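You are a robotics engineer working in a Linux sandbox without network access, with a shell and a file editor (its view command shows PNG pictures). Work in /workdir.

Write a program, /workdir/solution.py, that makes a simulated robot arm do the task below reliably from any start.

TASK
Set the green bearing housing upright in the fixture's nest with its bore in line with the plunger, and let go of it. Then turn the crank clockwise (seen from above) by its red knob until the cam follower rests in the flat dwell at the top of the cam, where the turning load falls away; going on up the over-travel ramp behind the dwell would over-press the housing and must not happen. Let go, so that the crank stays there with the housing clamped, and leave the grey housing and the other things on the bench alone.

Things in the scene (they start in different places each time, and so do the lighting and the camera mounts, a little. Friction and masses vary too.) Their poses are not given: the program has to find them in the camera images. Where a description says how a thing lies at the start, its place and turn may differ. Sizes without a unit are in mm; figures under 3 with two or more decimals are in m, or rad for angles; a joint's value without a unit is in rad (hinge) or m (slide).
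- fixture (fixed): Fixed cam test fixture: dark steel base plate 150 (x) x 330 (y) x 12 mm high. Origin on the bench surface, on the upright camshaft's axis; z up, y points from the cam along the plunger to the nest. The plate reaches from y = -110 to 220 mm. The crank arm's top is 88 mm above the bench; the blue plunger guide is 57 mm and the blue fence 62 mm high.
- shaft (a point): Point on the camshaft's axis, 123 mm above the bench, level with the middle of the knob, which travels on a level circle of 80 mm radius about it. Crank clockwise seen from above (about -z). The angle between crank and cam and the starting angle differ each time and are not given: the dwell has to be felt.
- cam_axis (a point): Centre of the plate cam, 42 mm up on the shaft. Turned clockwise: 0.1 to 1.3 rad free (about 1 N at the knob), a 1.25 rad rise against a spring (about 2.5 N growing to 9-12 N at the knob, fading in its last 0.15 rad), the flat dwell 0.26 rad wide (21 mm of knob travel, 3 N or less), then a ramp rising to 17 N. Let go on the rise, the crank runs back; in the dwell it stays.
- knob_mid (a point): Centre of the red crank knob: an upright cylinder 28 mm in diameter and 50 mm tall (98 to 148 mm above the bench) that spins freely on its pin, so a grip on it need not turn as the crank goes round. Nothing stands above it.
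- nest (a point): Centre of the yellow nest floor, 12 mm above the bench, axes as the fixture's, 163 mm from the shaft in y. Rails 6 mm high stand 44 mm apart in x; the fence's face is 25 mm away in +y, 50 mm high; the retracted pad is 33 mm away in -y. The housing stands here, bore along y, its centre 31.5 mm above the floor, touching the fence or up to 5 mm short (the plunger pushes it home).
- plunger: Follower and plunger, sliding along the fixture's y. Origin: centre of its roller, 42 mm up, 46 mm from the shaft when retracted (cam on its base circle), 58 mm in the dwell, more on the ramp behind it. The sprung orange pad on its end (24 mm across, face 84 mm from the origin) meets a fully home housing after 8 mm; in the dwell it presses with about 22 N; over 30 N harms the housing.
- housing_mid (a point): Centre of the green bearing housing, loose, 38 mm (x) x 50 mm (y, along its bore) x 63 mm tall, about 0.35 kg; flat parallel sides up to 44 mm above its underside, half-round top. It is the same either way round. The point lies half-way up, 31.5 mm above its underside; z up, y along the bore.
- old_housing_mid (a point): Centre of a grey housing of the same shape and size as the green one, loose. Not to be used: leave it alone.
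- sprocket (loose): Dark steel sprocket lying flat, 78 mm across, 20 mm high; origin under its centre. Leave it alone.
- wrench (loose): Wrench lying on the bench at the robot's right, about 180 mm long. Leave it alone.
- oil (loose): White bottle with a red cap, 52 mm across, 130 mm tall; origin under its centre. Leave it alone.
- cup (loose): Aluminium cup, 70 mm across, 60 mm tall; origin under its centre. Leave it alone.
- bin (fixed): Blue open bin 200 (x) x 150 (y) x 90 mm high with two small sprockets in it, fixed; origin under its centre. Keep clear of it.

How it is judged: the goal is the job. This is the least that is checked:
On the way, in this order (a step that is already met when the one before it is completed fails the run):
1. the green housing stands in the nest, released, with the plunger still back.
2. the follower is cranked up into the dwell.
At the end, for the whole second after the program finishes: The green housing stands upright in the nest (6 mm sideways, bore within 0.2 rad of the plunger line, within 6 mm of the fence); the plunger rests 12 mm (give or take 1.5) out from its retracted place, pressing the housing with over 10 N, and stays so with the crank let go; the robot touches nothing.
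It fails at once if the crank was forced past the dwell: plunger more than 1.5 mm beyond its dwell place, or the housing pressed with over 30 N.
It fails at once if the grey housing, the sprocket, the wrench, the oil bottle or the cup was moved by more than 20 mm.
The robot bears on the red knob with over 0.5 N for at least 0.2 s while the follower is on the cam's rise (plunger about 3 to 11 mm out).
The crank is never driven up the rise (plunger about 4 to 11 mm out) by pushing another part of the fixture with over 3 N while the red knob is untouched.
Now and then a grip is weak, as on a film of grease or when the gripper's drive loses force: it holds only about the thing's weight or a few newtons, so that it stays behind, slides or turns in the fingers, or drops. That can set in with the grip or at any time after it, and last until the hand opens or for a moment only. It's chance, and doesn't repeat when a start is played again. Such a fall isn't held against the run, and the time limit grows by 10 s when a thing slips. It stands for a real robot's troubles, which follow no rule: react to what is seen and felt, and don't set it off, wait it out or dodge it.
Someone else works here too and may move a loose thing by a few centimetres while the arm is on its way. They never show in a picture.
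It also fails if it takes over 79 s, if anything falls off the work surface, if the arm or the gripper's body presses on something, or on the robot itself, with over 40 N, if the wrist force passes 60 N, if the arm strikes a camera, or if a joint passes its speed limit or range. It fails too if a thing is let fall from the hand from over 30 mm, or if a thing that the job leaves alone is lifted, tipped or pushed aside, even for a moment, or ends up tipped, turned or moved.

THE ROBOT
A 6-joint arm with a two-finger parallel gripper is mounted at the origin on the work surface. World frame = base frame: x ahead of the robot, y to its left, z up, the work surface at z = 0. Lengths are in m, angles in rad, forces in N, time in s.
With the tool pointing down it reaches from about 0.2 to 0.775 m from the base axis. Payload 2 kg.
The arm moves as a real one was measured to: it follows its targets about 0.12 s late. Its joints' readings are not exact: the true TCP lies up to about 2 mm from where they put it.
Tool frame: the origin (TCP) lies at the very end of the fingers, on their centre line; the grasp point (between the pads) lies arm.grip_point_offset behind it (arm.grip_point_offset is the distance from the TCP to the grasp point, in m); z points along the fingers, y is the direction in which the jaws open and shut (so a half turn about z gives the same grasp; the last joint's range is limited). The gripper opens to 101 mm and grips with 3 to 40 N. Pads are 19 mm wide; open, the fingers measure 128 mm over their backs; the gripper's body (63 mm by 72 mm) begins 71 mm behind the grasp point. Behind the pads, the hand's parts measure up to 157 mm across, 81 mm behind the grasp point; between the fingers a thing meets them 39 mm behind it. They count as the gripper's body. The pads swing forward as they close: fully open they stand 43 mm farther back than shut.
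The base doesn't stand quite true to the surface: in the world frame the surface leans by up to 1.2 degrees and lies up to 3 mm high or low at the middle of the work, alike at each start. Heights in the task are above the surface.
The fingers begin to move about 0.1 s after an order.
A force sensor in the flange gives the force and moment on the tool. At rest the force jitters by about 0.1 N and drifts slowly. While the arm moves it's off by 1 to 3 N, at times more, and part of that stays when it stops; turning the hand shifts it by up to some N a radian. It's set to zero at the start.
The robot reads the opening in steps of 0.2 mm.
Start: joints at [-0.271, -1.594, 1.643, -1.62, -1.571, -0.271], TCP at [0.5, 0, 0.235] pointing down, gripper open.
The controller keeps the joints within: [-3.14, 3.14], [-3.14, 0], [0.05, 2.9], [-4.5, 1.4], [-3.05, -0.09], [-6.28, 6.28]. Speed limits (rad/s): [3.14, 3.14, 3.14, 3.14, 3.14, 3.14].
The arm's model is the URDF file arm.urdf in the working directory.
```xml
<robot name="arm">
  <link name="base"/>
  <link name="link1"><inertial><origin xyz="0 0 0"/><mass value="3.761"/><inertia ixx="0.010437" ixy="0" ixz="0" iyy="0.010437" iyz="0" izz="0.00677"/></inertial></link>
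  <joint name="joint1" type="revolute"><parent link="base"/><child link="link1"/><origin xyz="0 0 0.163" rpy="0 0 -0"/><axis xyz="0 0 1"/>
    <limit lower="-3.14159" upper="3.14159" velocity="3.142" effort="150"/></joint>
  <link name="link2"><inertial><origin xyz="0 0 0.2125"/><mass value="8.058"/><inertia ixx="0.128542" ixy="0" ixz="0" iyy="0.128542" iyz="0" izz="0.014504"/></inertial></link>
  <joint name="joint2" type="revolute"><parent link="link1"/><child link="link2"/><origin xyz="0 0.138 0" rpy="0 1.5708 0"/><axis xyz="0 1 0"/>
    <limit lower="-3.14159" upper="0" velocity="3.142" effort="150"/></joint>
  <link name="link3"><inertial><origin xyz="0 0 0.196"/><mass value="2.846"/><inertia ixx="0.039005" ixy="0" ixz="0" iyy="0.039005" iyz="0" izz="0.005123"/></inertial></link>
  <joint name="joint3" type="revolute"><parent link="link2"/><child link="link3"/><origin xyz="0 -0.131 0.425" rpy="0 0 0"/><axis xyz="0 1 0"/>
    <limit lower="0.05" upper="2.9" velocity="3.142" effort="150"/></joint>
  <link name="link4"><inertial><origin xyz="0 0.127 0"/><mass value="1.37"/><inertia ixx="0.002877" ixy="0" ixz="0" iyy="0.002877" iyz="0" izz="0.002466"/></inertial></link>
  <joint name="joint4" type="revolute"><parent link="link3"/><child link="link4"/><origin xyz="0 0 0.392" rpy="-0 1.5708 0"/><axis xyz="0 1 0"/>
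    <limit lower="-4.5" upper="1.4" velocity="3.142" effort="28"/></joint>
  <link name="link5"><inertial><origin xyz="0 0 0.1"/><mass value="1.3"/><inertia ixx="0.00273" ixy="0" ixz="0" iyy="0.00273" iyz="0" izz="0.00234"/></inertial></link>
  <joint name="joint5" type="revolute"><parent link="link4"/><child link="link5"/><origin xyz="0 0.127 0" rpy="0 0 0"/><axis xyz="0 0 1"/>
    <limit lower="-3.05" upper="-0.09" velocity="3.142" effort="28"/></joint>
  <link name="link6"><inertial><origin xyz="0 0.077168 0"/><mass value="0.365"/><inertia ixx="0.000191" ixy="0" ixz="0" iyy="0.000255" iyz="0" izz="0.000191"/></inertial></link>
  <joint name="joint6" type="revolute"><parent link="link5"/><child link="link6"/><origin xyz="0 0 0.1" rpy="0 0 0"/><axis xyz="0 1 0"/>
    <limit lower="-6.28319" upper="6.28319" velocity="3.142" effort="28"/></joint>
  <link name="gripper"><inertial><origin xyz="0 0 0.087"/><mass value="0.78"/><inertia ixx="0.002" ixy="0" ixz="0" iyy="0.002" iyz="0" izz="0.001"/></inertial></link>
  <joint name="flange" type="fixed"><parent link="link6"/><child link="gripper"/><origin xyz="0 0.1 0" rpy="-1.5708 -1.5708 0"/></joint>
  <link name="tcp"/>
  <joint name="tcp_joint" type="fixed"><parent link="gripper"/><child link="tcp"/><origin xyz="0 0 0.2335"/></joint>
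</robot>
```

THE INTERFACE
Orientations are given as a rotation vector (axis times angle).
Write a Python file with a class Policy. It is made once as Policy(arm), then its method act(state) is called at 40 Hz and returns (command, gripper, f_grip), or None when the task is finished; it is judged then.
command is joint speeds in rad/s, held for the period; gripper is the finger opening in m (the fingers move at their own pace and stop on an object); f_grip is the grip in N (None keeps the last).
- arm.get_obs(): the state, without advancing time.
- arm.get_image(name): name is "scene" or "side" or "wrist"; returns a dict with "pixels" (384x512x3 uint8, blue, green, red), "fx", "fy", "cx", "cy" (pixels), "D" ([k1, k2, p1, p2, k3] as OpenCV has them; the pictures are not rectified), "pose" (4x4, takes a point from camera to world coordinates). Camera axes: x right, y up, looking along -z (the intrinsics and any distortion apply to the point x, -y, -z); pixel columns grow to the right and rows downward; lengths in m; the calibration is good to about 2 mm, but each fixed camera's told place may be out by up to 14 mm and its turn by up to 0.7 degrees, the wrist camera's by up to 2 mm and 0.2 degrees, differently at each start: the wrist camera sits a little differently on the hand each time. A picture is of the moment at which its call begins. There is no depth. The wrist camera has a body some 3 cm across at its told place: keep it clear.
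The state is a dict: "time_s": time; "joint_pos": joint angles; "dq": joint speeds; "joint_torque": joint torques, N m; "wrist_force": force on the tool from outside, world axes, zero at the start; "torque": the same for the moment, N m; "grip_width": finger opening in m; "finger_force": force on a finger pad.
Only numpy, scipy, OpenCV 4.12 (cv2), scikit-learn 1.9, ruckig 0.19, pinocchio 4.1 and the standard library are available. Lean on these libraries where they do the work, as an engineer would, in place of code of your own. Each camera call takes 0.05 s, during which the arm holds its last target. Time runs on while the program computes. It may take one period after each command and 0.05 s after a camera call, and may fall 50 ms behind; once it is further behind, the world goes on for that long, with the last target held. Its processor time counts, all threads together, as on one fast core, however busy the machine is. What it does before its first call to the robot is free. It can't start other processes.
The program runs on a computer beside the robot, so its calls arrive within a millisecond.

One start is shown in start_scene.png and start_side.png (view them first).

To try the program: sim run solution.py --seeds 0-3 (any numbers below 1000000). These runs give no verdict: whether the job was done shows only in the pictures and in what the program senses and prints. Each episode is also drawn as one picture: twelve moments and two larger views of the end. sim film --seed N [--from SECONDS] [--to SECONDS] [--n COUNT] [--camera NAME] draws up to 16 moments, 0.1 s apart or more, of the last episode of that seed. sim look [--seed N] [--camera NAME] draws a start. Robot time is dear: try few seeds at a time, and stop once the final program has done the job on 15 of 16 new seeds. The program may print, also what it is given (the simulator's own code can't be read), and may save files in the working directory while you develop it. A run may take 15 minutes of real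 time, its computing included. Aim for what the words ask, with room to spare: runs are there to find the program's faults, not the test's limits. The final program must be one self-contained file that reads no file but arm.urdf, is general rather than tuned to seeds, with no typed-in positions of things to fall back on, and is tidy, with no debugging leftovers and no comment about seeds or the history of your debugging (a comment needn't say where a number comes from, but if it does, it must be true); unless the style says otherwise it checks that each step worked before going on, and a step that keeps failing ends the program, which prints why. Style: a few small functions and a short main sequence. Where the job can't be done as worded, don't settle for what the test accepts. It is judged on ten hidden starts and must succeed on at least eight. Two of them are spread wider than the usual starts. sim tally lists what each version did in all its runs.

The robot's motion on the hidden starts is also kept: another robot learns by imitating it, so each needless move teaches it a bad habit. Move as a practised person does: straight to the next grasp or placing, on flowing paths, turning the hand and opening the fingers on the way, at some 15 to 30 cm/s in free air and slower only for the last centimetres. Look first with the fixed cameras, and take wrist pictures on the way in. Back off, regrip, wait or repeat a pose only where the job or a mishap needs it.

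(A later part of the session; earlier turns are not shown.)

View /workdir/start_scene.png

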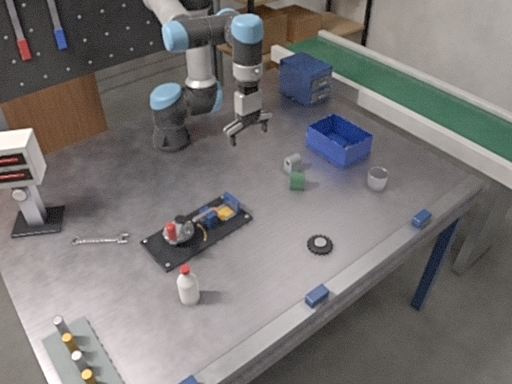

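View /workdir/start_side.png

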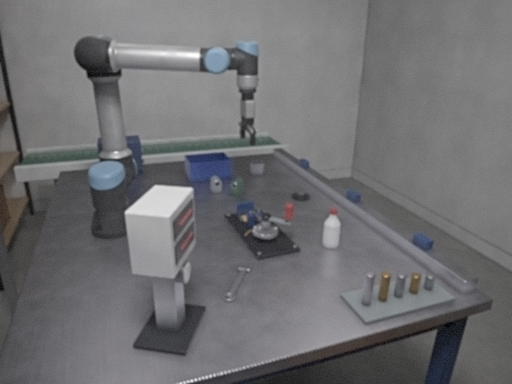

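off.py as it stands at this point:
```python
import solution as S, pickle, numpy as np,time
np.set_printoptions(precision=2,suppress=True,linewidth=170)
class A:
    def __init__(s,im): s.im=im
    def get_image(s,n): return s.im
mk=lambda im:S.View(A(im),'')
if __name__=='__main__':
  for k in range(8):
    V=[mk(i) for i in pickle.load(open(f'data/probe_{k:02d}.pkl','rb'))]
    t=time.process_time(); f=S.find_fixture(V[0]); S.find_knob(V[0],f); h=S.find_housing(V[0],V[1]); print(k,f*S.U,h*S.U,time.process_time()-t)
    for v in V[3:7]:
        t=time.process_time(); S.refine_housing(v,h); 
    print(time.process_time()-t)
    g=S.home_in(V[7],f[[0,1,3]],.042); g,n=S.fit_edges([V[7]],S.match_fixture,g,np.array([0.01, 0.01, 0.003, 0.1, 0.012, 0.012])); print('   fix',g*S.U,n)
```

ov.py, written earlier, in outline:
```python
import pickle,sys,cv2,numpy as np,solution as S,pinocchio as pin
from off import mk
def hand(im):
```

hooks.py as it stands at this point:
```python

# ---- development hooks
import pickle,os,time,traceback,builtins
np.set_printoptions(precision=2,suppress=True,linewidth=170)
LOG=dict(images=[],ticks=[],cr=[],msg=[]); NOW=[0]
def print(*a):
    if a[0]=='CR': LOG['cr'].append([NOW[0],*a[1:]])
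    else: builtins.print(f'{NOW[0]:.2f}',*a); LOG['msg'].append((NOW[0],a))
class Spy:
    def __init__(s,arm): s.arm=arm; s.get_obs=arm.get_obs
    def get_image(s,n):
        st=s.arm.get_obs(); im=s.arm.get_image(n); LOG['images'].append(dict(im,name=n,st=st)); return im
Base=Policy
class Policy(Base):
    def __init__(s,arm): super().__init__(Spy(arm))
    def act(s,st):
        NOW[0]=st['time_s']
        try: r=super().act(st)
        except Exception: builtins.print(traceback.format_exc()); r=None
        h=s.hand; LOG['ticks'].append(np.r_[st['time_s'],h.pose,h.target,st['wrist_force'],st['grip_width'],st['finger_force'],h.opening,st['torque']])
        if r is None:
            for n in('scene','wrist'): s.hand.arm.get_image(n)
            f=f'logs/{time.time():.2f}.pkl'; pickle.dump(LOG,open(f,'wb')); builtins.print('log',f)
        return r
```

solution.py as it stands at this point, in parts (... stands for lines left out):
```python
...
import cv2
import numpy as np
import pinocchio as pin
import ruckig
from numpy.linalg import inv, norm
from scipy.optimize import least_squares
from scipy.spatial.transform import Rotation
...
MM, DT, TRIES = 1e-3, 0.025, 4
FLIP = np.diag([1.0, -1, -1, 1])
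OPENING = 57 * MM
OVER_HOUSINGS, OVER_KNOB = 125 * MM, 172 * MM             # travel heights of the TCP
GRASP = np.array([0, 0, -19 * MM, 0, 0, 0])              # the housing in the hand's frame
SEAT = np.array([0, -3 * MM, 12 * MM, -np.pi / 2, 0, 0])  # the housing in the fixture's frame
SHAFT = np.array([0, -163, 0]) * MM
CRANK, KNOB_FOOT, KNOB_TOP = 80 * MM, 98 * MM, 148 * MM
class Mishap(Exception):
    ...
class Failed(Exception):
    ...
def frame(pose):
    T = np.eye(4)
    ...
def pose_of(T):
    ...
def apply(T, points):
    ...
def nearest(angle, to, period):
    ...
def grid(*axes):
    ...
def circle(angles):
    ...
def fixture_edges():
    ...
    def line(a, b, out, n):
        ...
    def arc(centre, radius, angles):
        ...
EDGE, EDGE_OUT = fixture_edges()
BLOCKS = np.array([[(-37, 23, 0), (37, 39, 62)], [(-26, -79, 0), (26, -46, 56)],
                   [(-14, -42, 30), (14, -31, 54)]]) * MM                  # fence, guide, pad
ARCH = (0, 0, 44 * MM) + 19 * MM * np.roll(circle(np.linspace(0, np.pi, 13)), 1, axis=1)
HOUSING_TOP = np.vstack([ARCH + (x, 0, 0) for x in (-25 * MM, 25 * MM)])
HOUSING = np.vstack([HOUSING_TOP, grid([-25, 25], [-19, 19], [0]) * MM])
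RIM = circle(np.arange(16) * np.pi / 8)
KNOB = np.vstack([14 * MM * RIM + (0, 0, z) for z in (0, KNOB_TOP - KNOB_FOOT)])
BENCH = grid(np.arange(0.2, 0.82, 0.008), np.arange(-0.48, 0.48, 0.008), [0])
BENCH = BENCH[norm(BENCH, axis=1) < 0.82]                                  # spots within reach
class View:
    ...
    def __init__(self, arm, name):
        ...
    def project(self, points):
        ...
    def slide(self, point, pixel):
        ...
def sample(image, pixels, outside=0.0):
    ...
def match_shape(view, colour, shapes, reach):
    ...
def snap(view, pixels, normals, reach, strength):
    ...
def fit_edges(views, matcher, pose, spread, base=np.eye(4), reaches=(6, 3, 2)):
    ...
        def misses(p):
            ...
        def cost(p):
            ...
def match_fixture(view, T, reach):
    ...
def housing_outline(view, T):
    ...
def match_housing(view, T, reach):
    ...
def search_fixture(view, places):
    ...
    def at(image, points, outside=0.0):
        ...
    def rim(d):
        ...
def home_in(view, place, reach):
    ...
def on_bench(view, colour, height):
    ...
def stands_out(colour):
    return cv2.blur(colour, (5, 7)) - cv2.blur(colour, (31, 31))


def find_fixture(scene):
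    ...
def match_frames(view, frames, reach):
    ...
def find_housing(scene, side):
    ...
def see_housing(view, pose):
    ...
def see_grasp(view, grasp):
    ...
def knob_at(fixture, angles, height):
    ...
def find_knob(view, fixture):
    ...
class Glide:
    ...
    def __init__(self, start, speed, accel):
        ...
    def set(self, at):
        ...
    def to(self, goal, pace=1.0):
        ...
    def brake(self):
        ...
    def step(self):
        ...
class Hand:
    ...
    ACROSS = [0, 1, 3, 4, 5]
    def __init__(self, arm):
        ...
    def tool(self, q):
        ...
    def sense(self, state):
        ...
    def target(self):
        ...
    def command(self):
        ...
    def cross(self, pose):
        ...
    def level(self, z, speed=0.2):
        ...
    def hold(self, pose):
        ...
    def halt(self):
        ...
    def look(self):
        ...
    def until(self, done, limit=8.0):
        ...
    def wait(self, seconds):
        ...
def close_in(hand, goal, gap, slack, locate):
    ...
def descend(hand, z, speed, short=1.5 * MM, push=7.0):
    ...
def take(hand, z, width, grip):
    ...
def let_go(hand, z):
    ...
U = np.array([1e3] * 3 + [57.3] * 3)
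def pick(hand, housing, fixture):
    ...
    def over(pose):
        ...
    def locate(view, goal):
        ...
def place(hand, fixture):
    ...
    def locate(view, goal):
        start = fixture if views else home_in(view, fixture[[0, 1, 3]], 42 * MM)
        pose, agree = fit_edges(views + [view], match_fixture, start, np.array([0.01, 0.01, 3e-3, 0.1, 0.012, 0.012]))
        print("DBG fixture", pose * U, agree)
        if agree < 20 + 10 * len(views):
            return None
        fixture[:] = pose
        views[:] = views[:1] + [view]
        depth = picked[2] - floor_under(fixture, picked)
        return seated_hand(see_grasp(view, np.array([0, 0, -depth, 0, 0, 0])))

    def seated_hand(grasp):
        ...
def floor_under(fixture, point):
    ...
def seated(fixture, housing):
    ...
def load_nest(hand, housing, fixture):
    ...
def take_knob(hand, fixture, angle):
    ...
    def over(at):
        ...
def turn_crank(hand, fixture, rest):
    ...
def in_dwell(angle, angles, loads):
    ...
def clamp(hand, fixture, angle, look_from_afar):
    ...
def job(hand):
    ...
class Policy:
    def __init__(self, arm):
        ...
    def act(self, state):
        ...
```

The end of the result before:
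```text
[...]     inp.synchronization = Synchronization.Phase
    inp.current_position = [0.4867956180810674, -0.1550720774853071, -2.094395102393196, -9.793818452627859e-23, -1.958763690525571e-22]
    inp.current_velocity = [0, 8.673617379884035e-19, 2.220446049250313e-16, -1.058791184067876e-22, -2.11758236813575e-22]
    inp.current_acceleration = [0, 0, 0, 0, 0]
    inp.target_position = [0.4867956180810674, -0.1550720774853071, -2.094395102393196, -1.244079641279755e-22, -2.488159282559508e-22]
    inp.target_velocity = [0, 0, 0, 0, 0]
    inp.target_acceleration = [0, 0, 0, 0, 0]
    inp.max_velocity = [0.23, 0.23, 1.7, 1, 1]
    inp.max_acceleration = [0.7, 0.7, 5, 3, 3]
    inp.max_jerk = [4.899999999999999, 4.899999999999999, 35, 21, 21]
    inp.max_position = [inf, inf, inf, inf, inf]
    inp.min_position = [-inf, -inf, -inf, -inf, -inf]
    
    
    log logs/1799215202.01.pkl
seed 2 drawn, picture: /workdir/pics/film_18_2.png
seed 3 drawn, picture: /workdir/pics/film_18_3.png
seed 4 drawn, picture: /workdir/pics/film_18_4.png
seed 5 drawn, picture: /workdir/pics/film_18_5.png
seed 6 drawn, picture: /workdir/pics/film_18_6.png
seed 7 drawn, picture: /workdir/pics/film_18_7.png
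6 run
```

```bash
cd /workdir; python3 - <<'E'
s=open('solution.py').read()
s=s.replace("    return cv2.blur(colour, (5, 7)) - cv2.blur(colour, (31, 31))","    return cv2.blur(colour.clip(0), (5, 7)) - cv2.blur(colour.clip(0), (31, 31))")
open('solution.py','w').write(s)
E
cat > co.py <<'E'
import pickle,glob,numpy as np,solution as S,cv2,time
from off import mk
S.print=lambda *a:None
for f in sorted(glob.glob('data*/*.pkl'))+sorted(glob.glob('logs/*.pkl')):
    o=pickle.load(open(f,'rb')); o=o['images'] if type(o)==dict else o
    t=time.process_time();a,b=mk(o[0]),mk(o[1]); F=S.find_fixture(a); h=S.find_housing(a,b); k=S.find_knob(a,F); t=time.process_time()-t
    g1=S.on_bench(a,S.stands_out(a.green),.035); g2=S.on_bench(b,cv2.dilate(S.stands_out(b.green),np.ones((21,21))).clip(0,.04),.035); g=g1+g2; far=np.linalg.norm(S.BENCH-S.BENCH[g.argmax()],axis=1)>.07
    print(f[-14:],(F*S.U)[[0,1,3]],round(S.search_fixture(a,F[None,[0,1,3]])[1],2),(h*S.U)[[0,1,3]],np.array([g1[g.argmax()],g2[g.argmax()],g.max(),g[far].max()])*100,round(k,2),round(t,2))
E
python3 co.py; python3 plot.py logs/1799215197.94.pkl logs/1799215200.45.pkl; python3 - <<'E'
import pickle,cv2,numpy as np,solution as S
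from ov import *
L=pickle.load(open('logs/1799215197.94.pkl','rb')); I=[i for i in L['images'] if i['name']=='wrist'];M=[a for t,a in L['msg']]
G=[a for a in M if a[0]=='DBG grasp']; X=[a for a in M if a[0]=='DBG fixture']
cv2.imwrite('m2.png',np.hstack([ov(I[2+k],hand(I[2+k])@S.frame(G[k][1]/S.U),S.frame(X[k][1]/S.U)) for k in range(4)]))
E
```

View /workdir/m.png

View /workdir/m2.png

```text
a/probe_00.pkl [558.33  57.     3.35] 0.68 [670.93 160.12 150.01] [11.03  4.   15.03  8.43] -0.63 0.09
a/probe_01.pkl [661.33  98.67 -12.12] 0.38 [466.49 236.91 150.01] [4.95 4.   8.95 4.81] -1.2 0.07
a/probe_02.pkl [511.33   2.    11.37] 0.41 [486.24 222.92 135.01] [10.12  4.   14.12 10.21] -0.83 0.07
a/probe_03.pkl [656.    62.33  -6.97] 0.71 [483.3  301.52 105.01] [ 9.54  3.29 12.83  5.21] -1.17 0.06
a/probe_04.pkl [569.   -32.    -5.25] 0.68 [505.39 181.48  45.  ] [12.91  2.94 15.84  2.94] -0.59 0.07
a/probe_05.pkl [584.67 102.33  -9.26] 0.65 [436.09 320.88 120.01] [ 9.72  4.   13.72 10.15] -1.43 0.06
a/probe_06.pkl [497.    96.    -2.38] 0.59 [687.33 158.54   0.  ] [ 9.    4.   13.    4.75] -1.54 0.07
a/probe_07.pkl [500.33 -33.67  -4.1 ] 0.62 [568.25 132.62  90.01] [ 7.42  3.85 11.27  3.85] -0.72 0.06
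a0/probe_0.pkl [661.33  98.67 -12.12] 0.38 [466.49 236.91 150.01] [4.95 4.   8.95 4.81] -1.2 0.07
a0/probe_1.pkl [511.33   2.    11.37] 0.41 [486.24 222.92 135.01] [10.12  4.   14.12 10.21] -0.83 0.07
Traceback (most recent call last):
  File "/workdir/co.py", line 5, in <module>
    o=pickle.load(open(f,'rb')); o=o['images'] if type(o)==dict else o
ModuleNotFoundError: No module named 'program'
Traceback (most recent call last):
  File "/workdir/plot.py", line 15, in <module>
    L=pickle.load(open(f,'rb')); T=np.array(L['ticks']); t=T[:,0]; v=np.gradient(T[:,1:5],t,axis=0); C=np.array(L['cr']) if L['cr'] else np.zeros((2,9))
ModuleNotFoundError: No module named 'program'
Traceback (most recent call last):
  File "<stdin>", line 3, in <module>
ModuleNotFoundError: No module named 'program'
```

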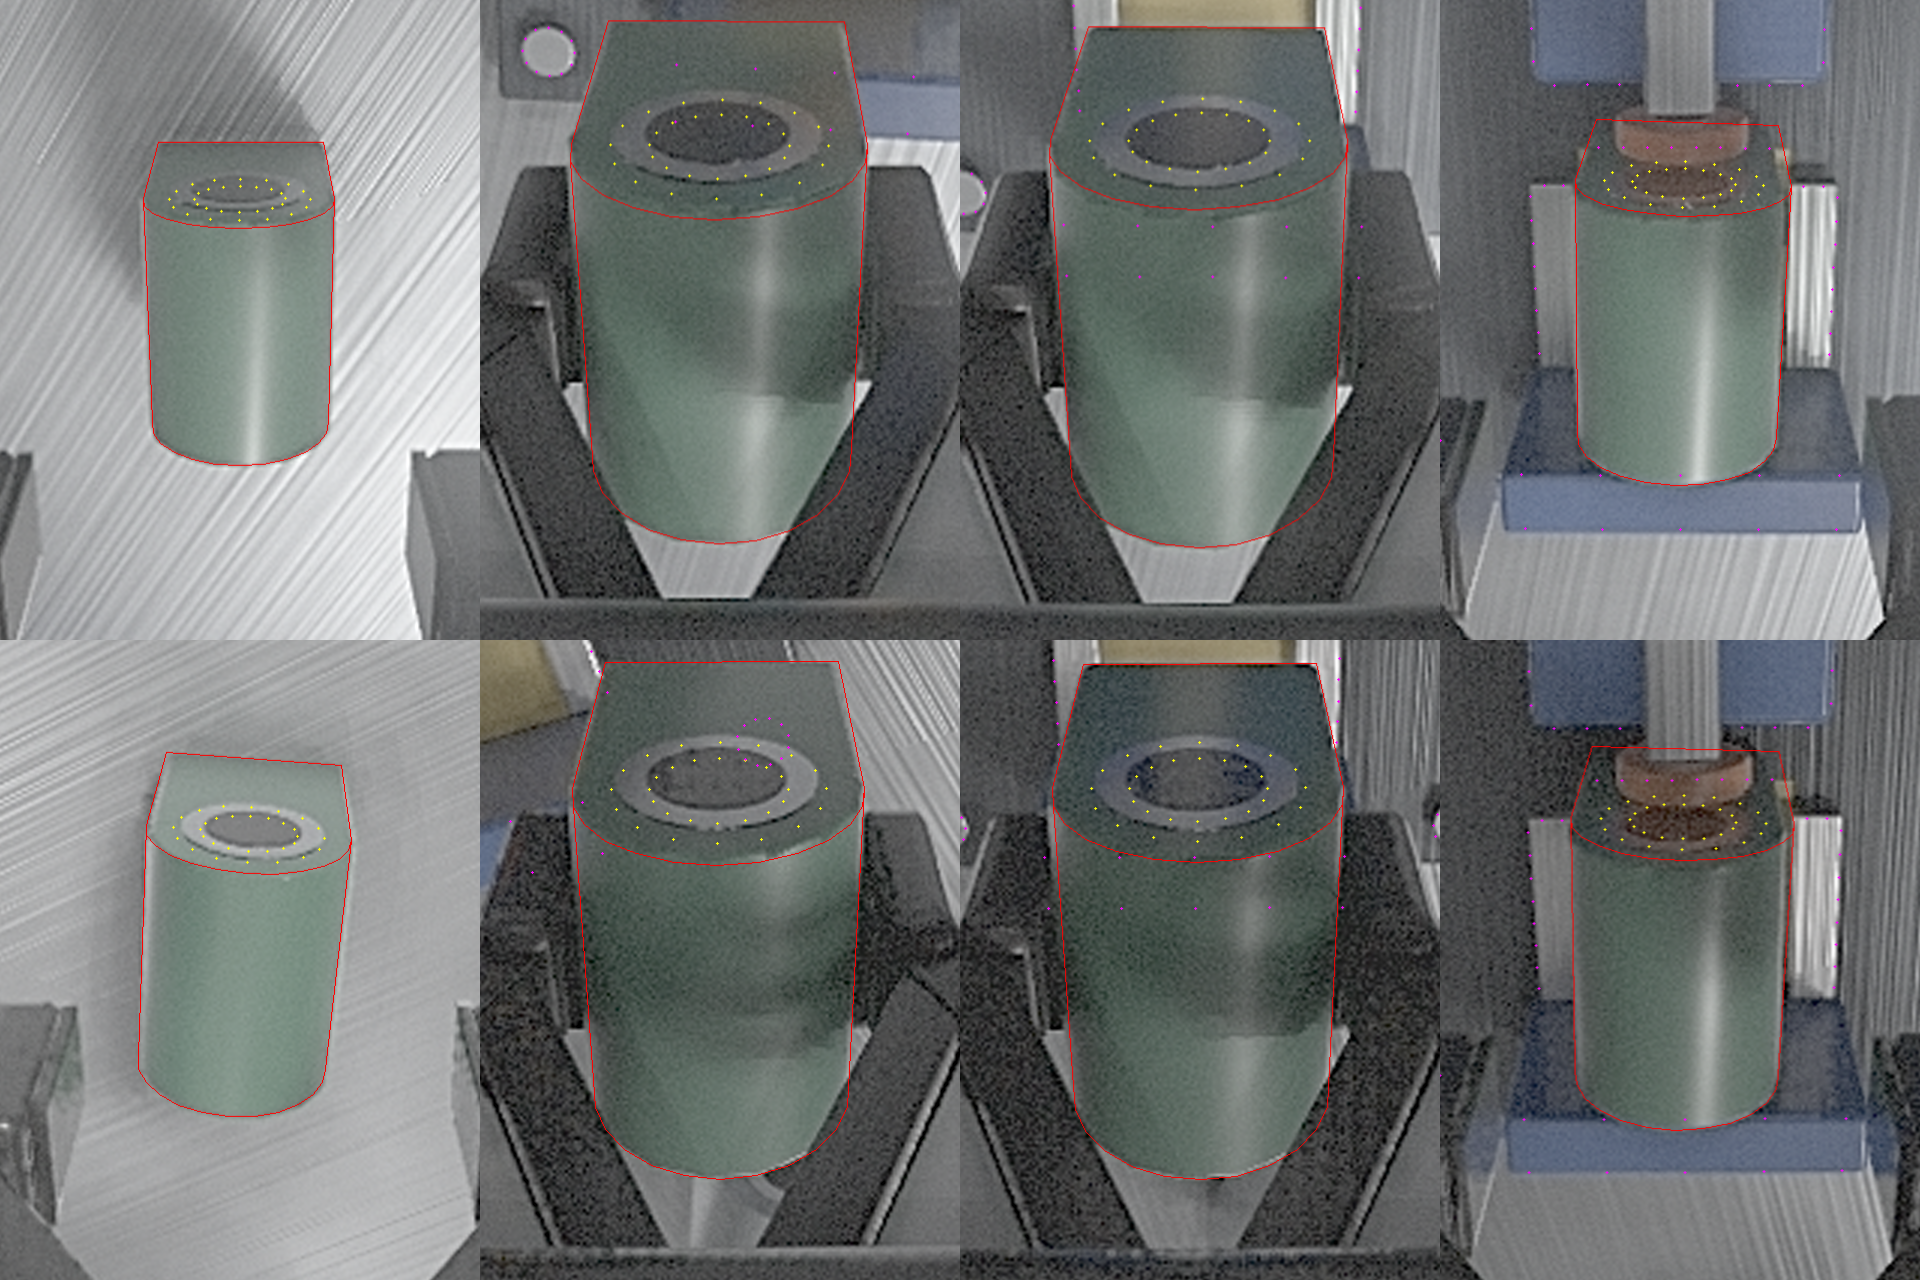

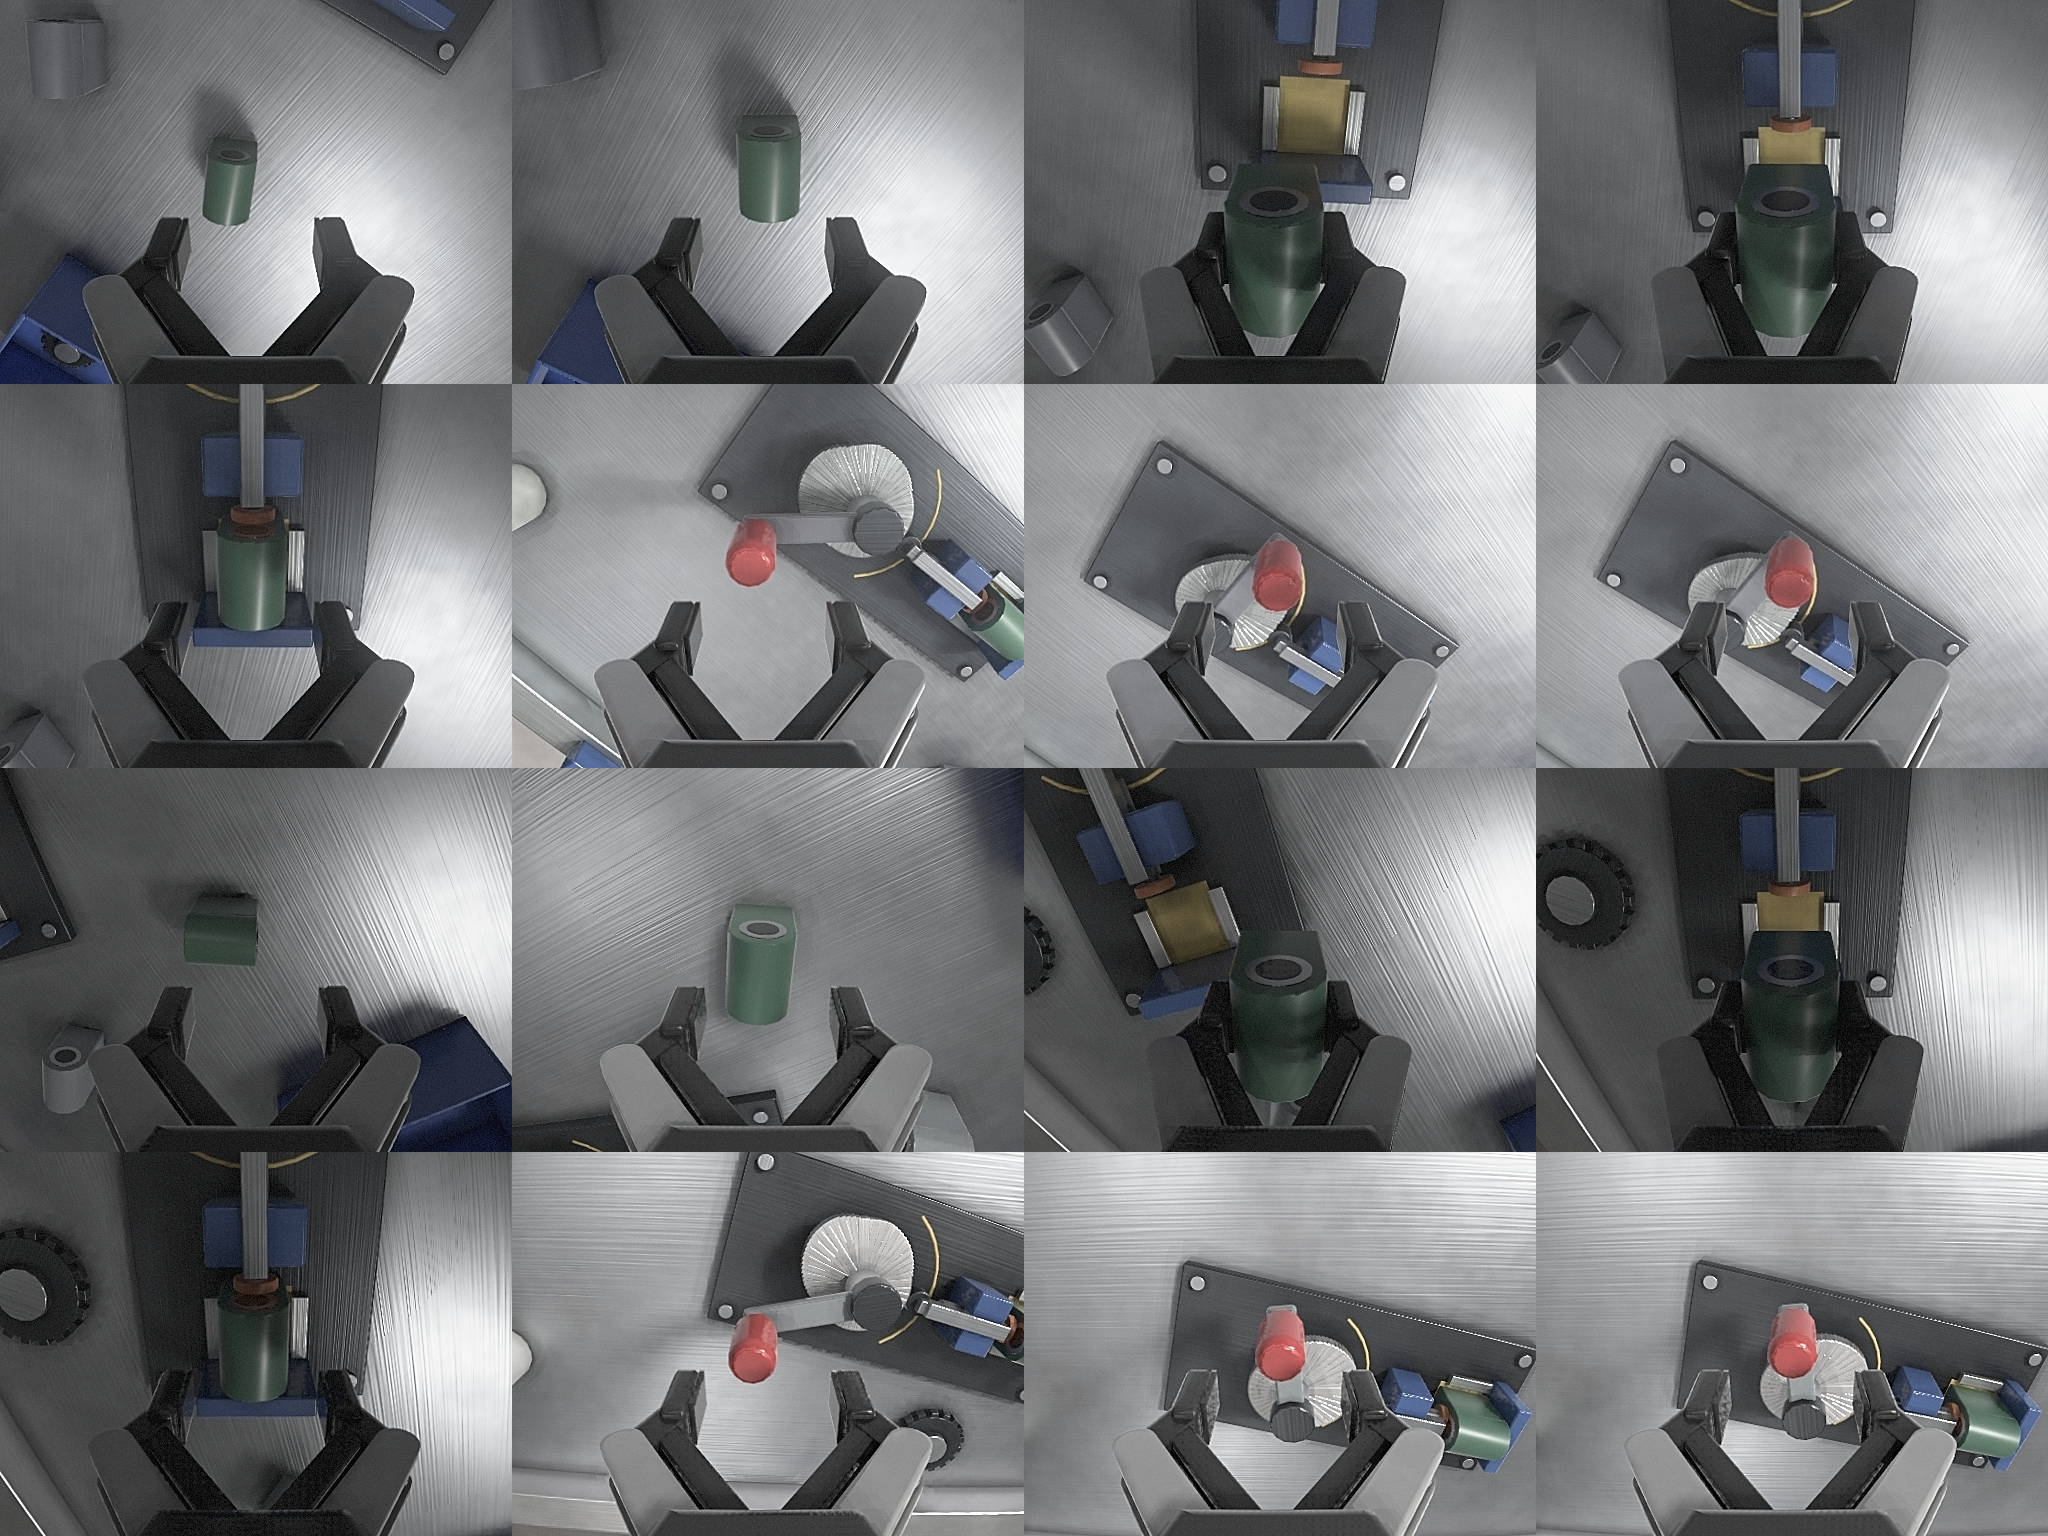

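```bash
cd /workdir; echo "class Mishap(Exception): pass" > program.py; sed -i "s/LOG\['msg'\].append((NOW\[0\],a))/LOG['msg'].append((NOW[0],[str(x) if isinstance(x,Exception) else x for x in a]))/" hooks.py
python3 plot.py logs/1799215197.94.pkl logs/1799215200.45.pkl; python3 - <<'E'
import pickle,cv2,numpy as np,solution as S
from ov import *
L=pickle.load(open('logs/1799215197.94.pkl','rb')); I=[i for i in L['images'] if i['name']=='wrist'];M=[a for t,a in L['msg']]
G=[a for a in M if a[0]=='DBG grasp']; X=[a for a in M if a[0]=='DBG fixture']
cv2.imwrite('m2.png',np.hstack([ov(I[2+k],hand(I[2+k])@S.frame(G[k][1]/S.U),S.frame(X[k][1]/S.U)) for k in range(4)]))
for k in (0,2,5):
    o=pickle.load(open(f'data/probe_0{k}.pkl','rb'));a,b=mk(o[0]),mk(o[1])
    g=S.on_bench(a,S.stands_out(a.green),.035);far=np.linalg.norm(S.BENCH-S.BENCH[g.argmax()],axis=1)>.07; j=np.argmax(g*far); print(S.BENCH[j],g[j],a.project(S.BENCH[j]+(0,0,.035)))
E
```

View /workdir/m.png

View /workdir/m2.png

```text
Traceback (most recent call last):
  File "/workdir/plot.py", line 15, in <module>
    L=pickle.load(open(f,'rb')); T=np.array(L['ticks']); t=T[:,0]; v=np.gradient(T[:,1:5],t,axis=0); C=np.array(L['cr']) if L['cr'] else np.zeros((2,9))
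AttributeError: Can't get attribute 'Failed' on <module 'program' from '/workdir/program.py'>
Traceback (most recent call last):
  File "<stdin>", line 3, in <module>
AttributeError: Can't get attribute 'Failed' on <module 'program' from '/workdir/program.py'>
```

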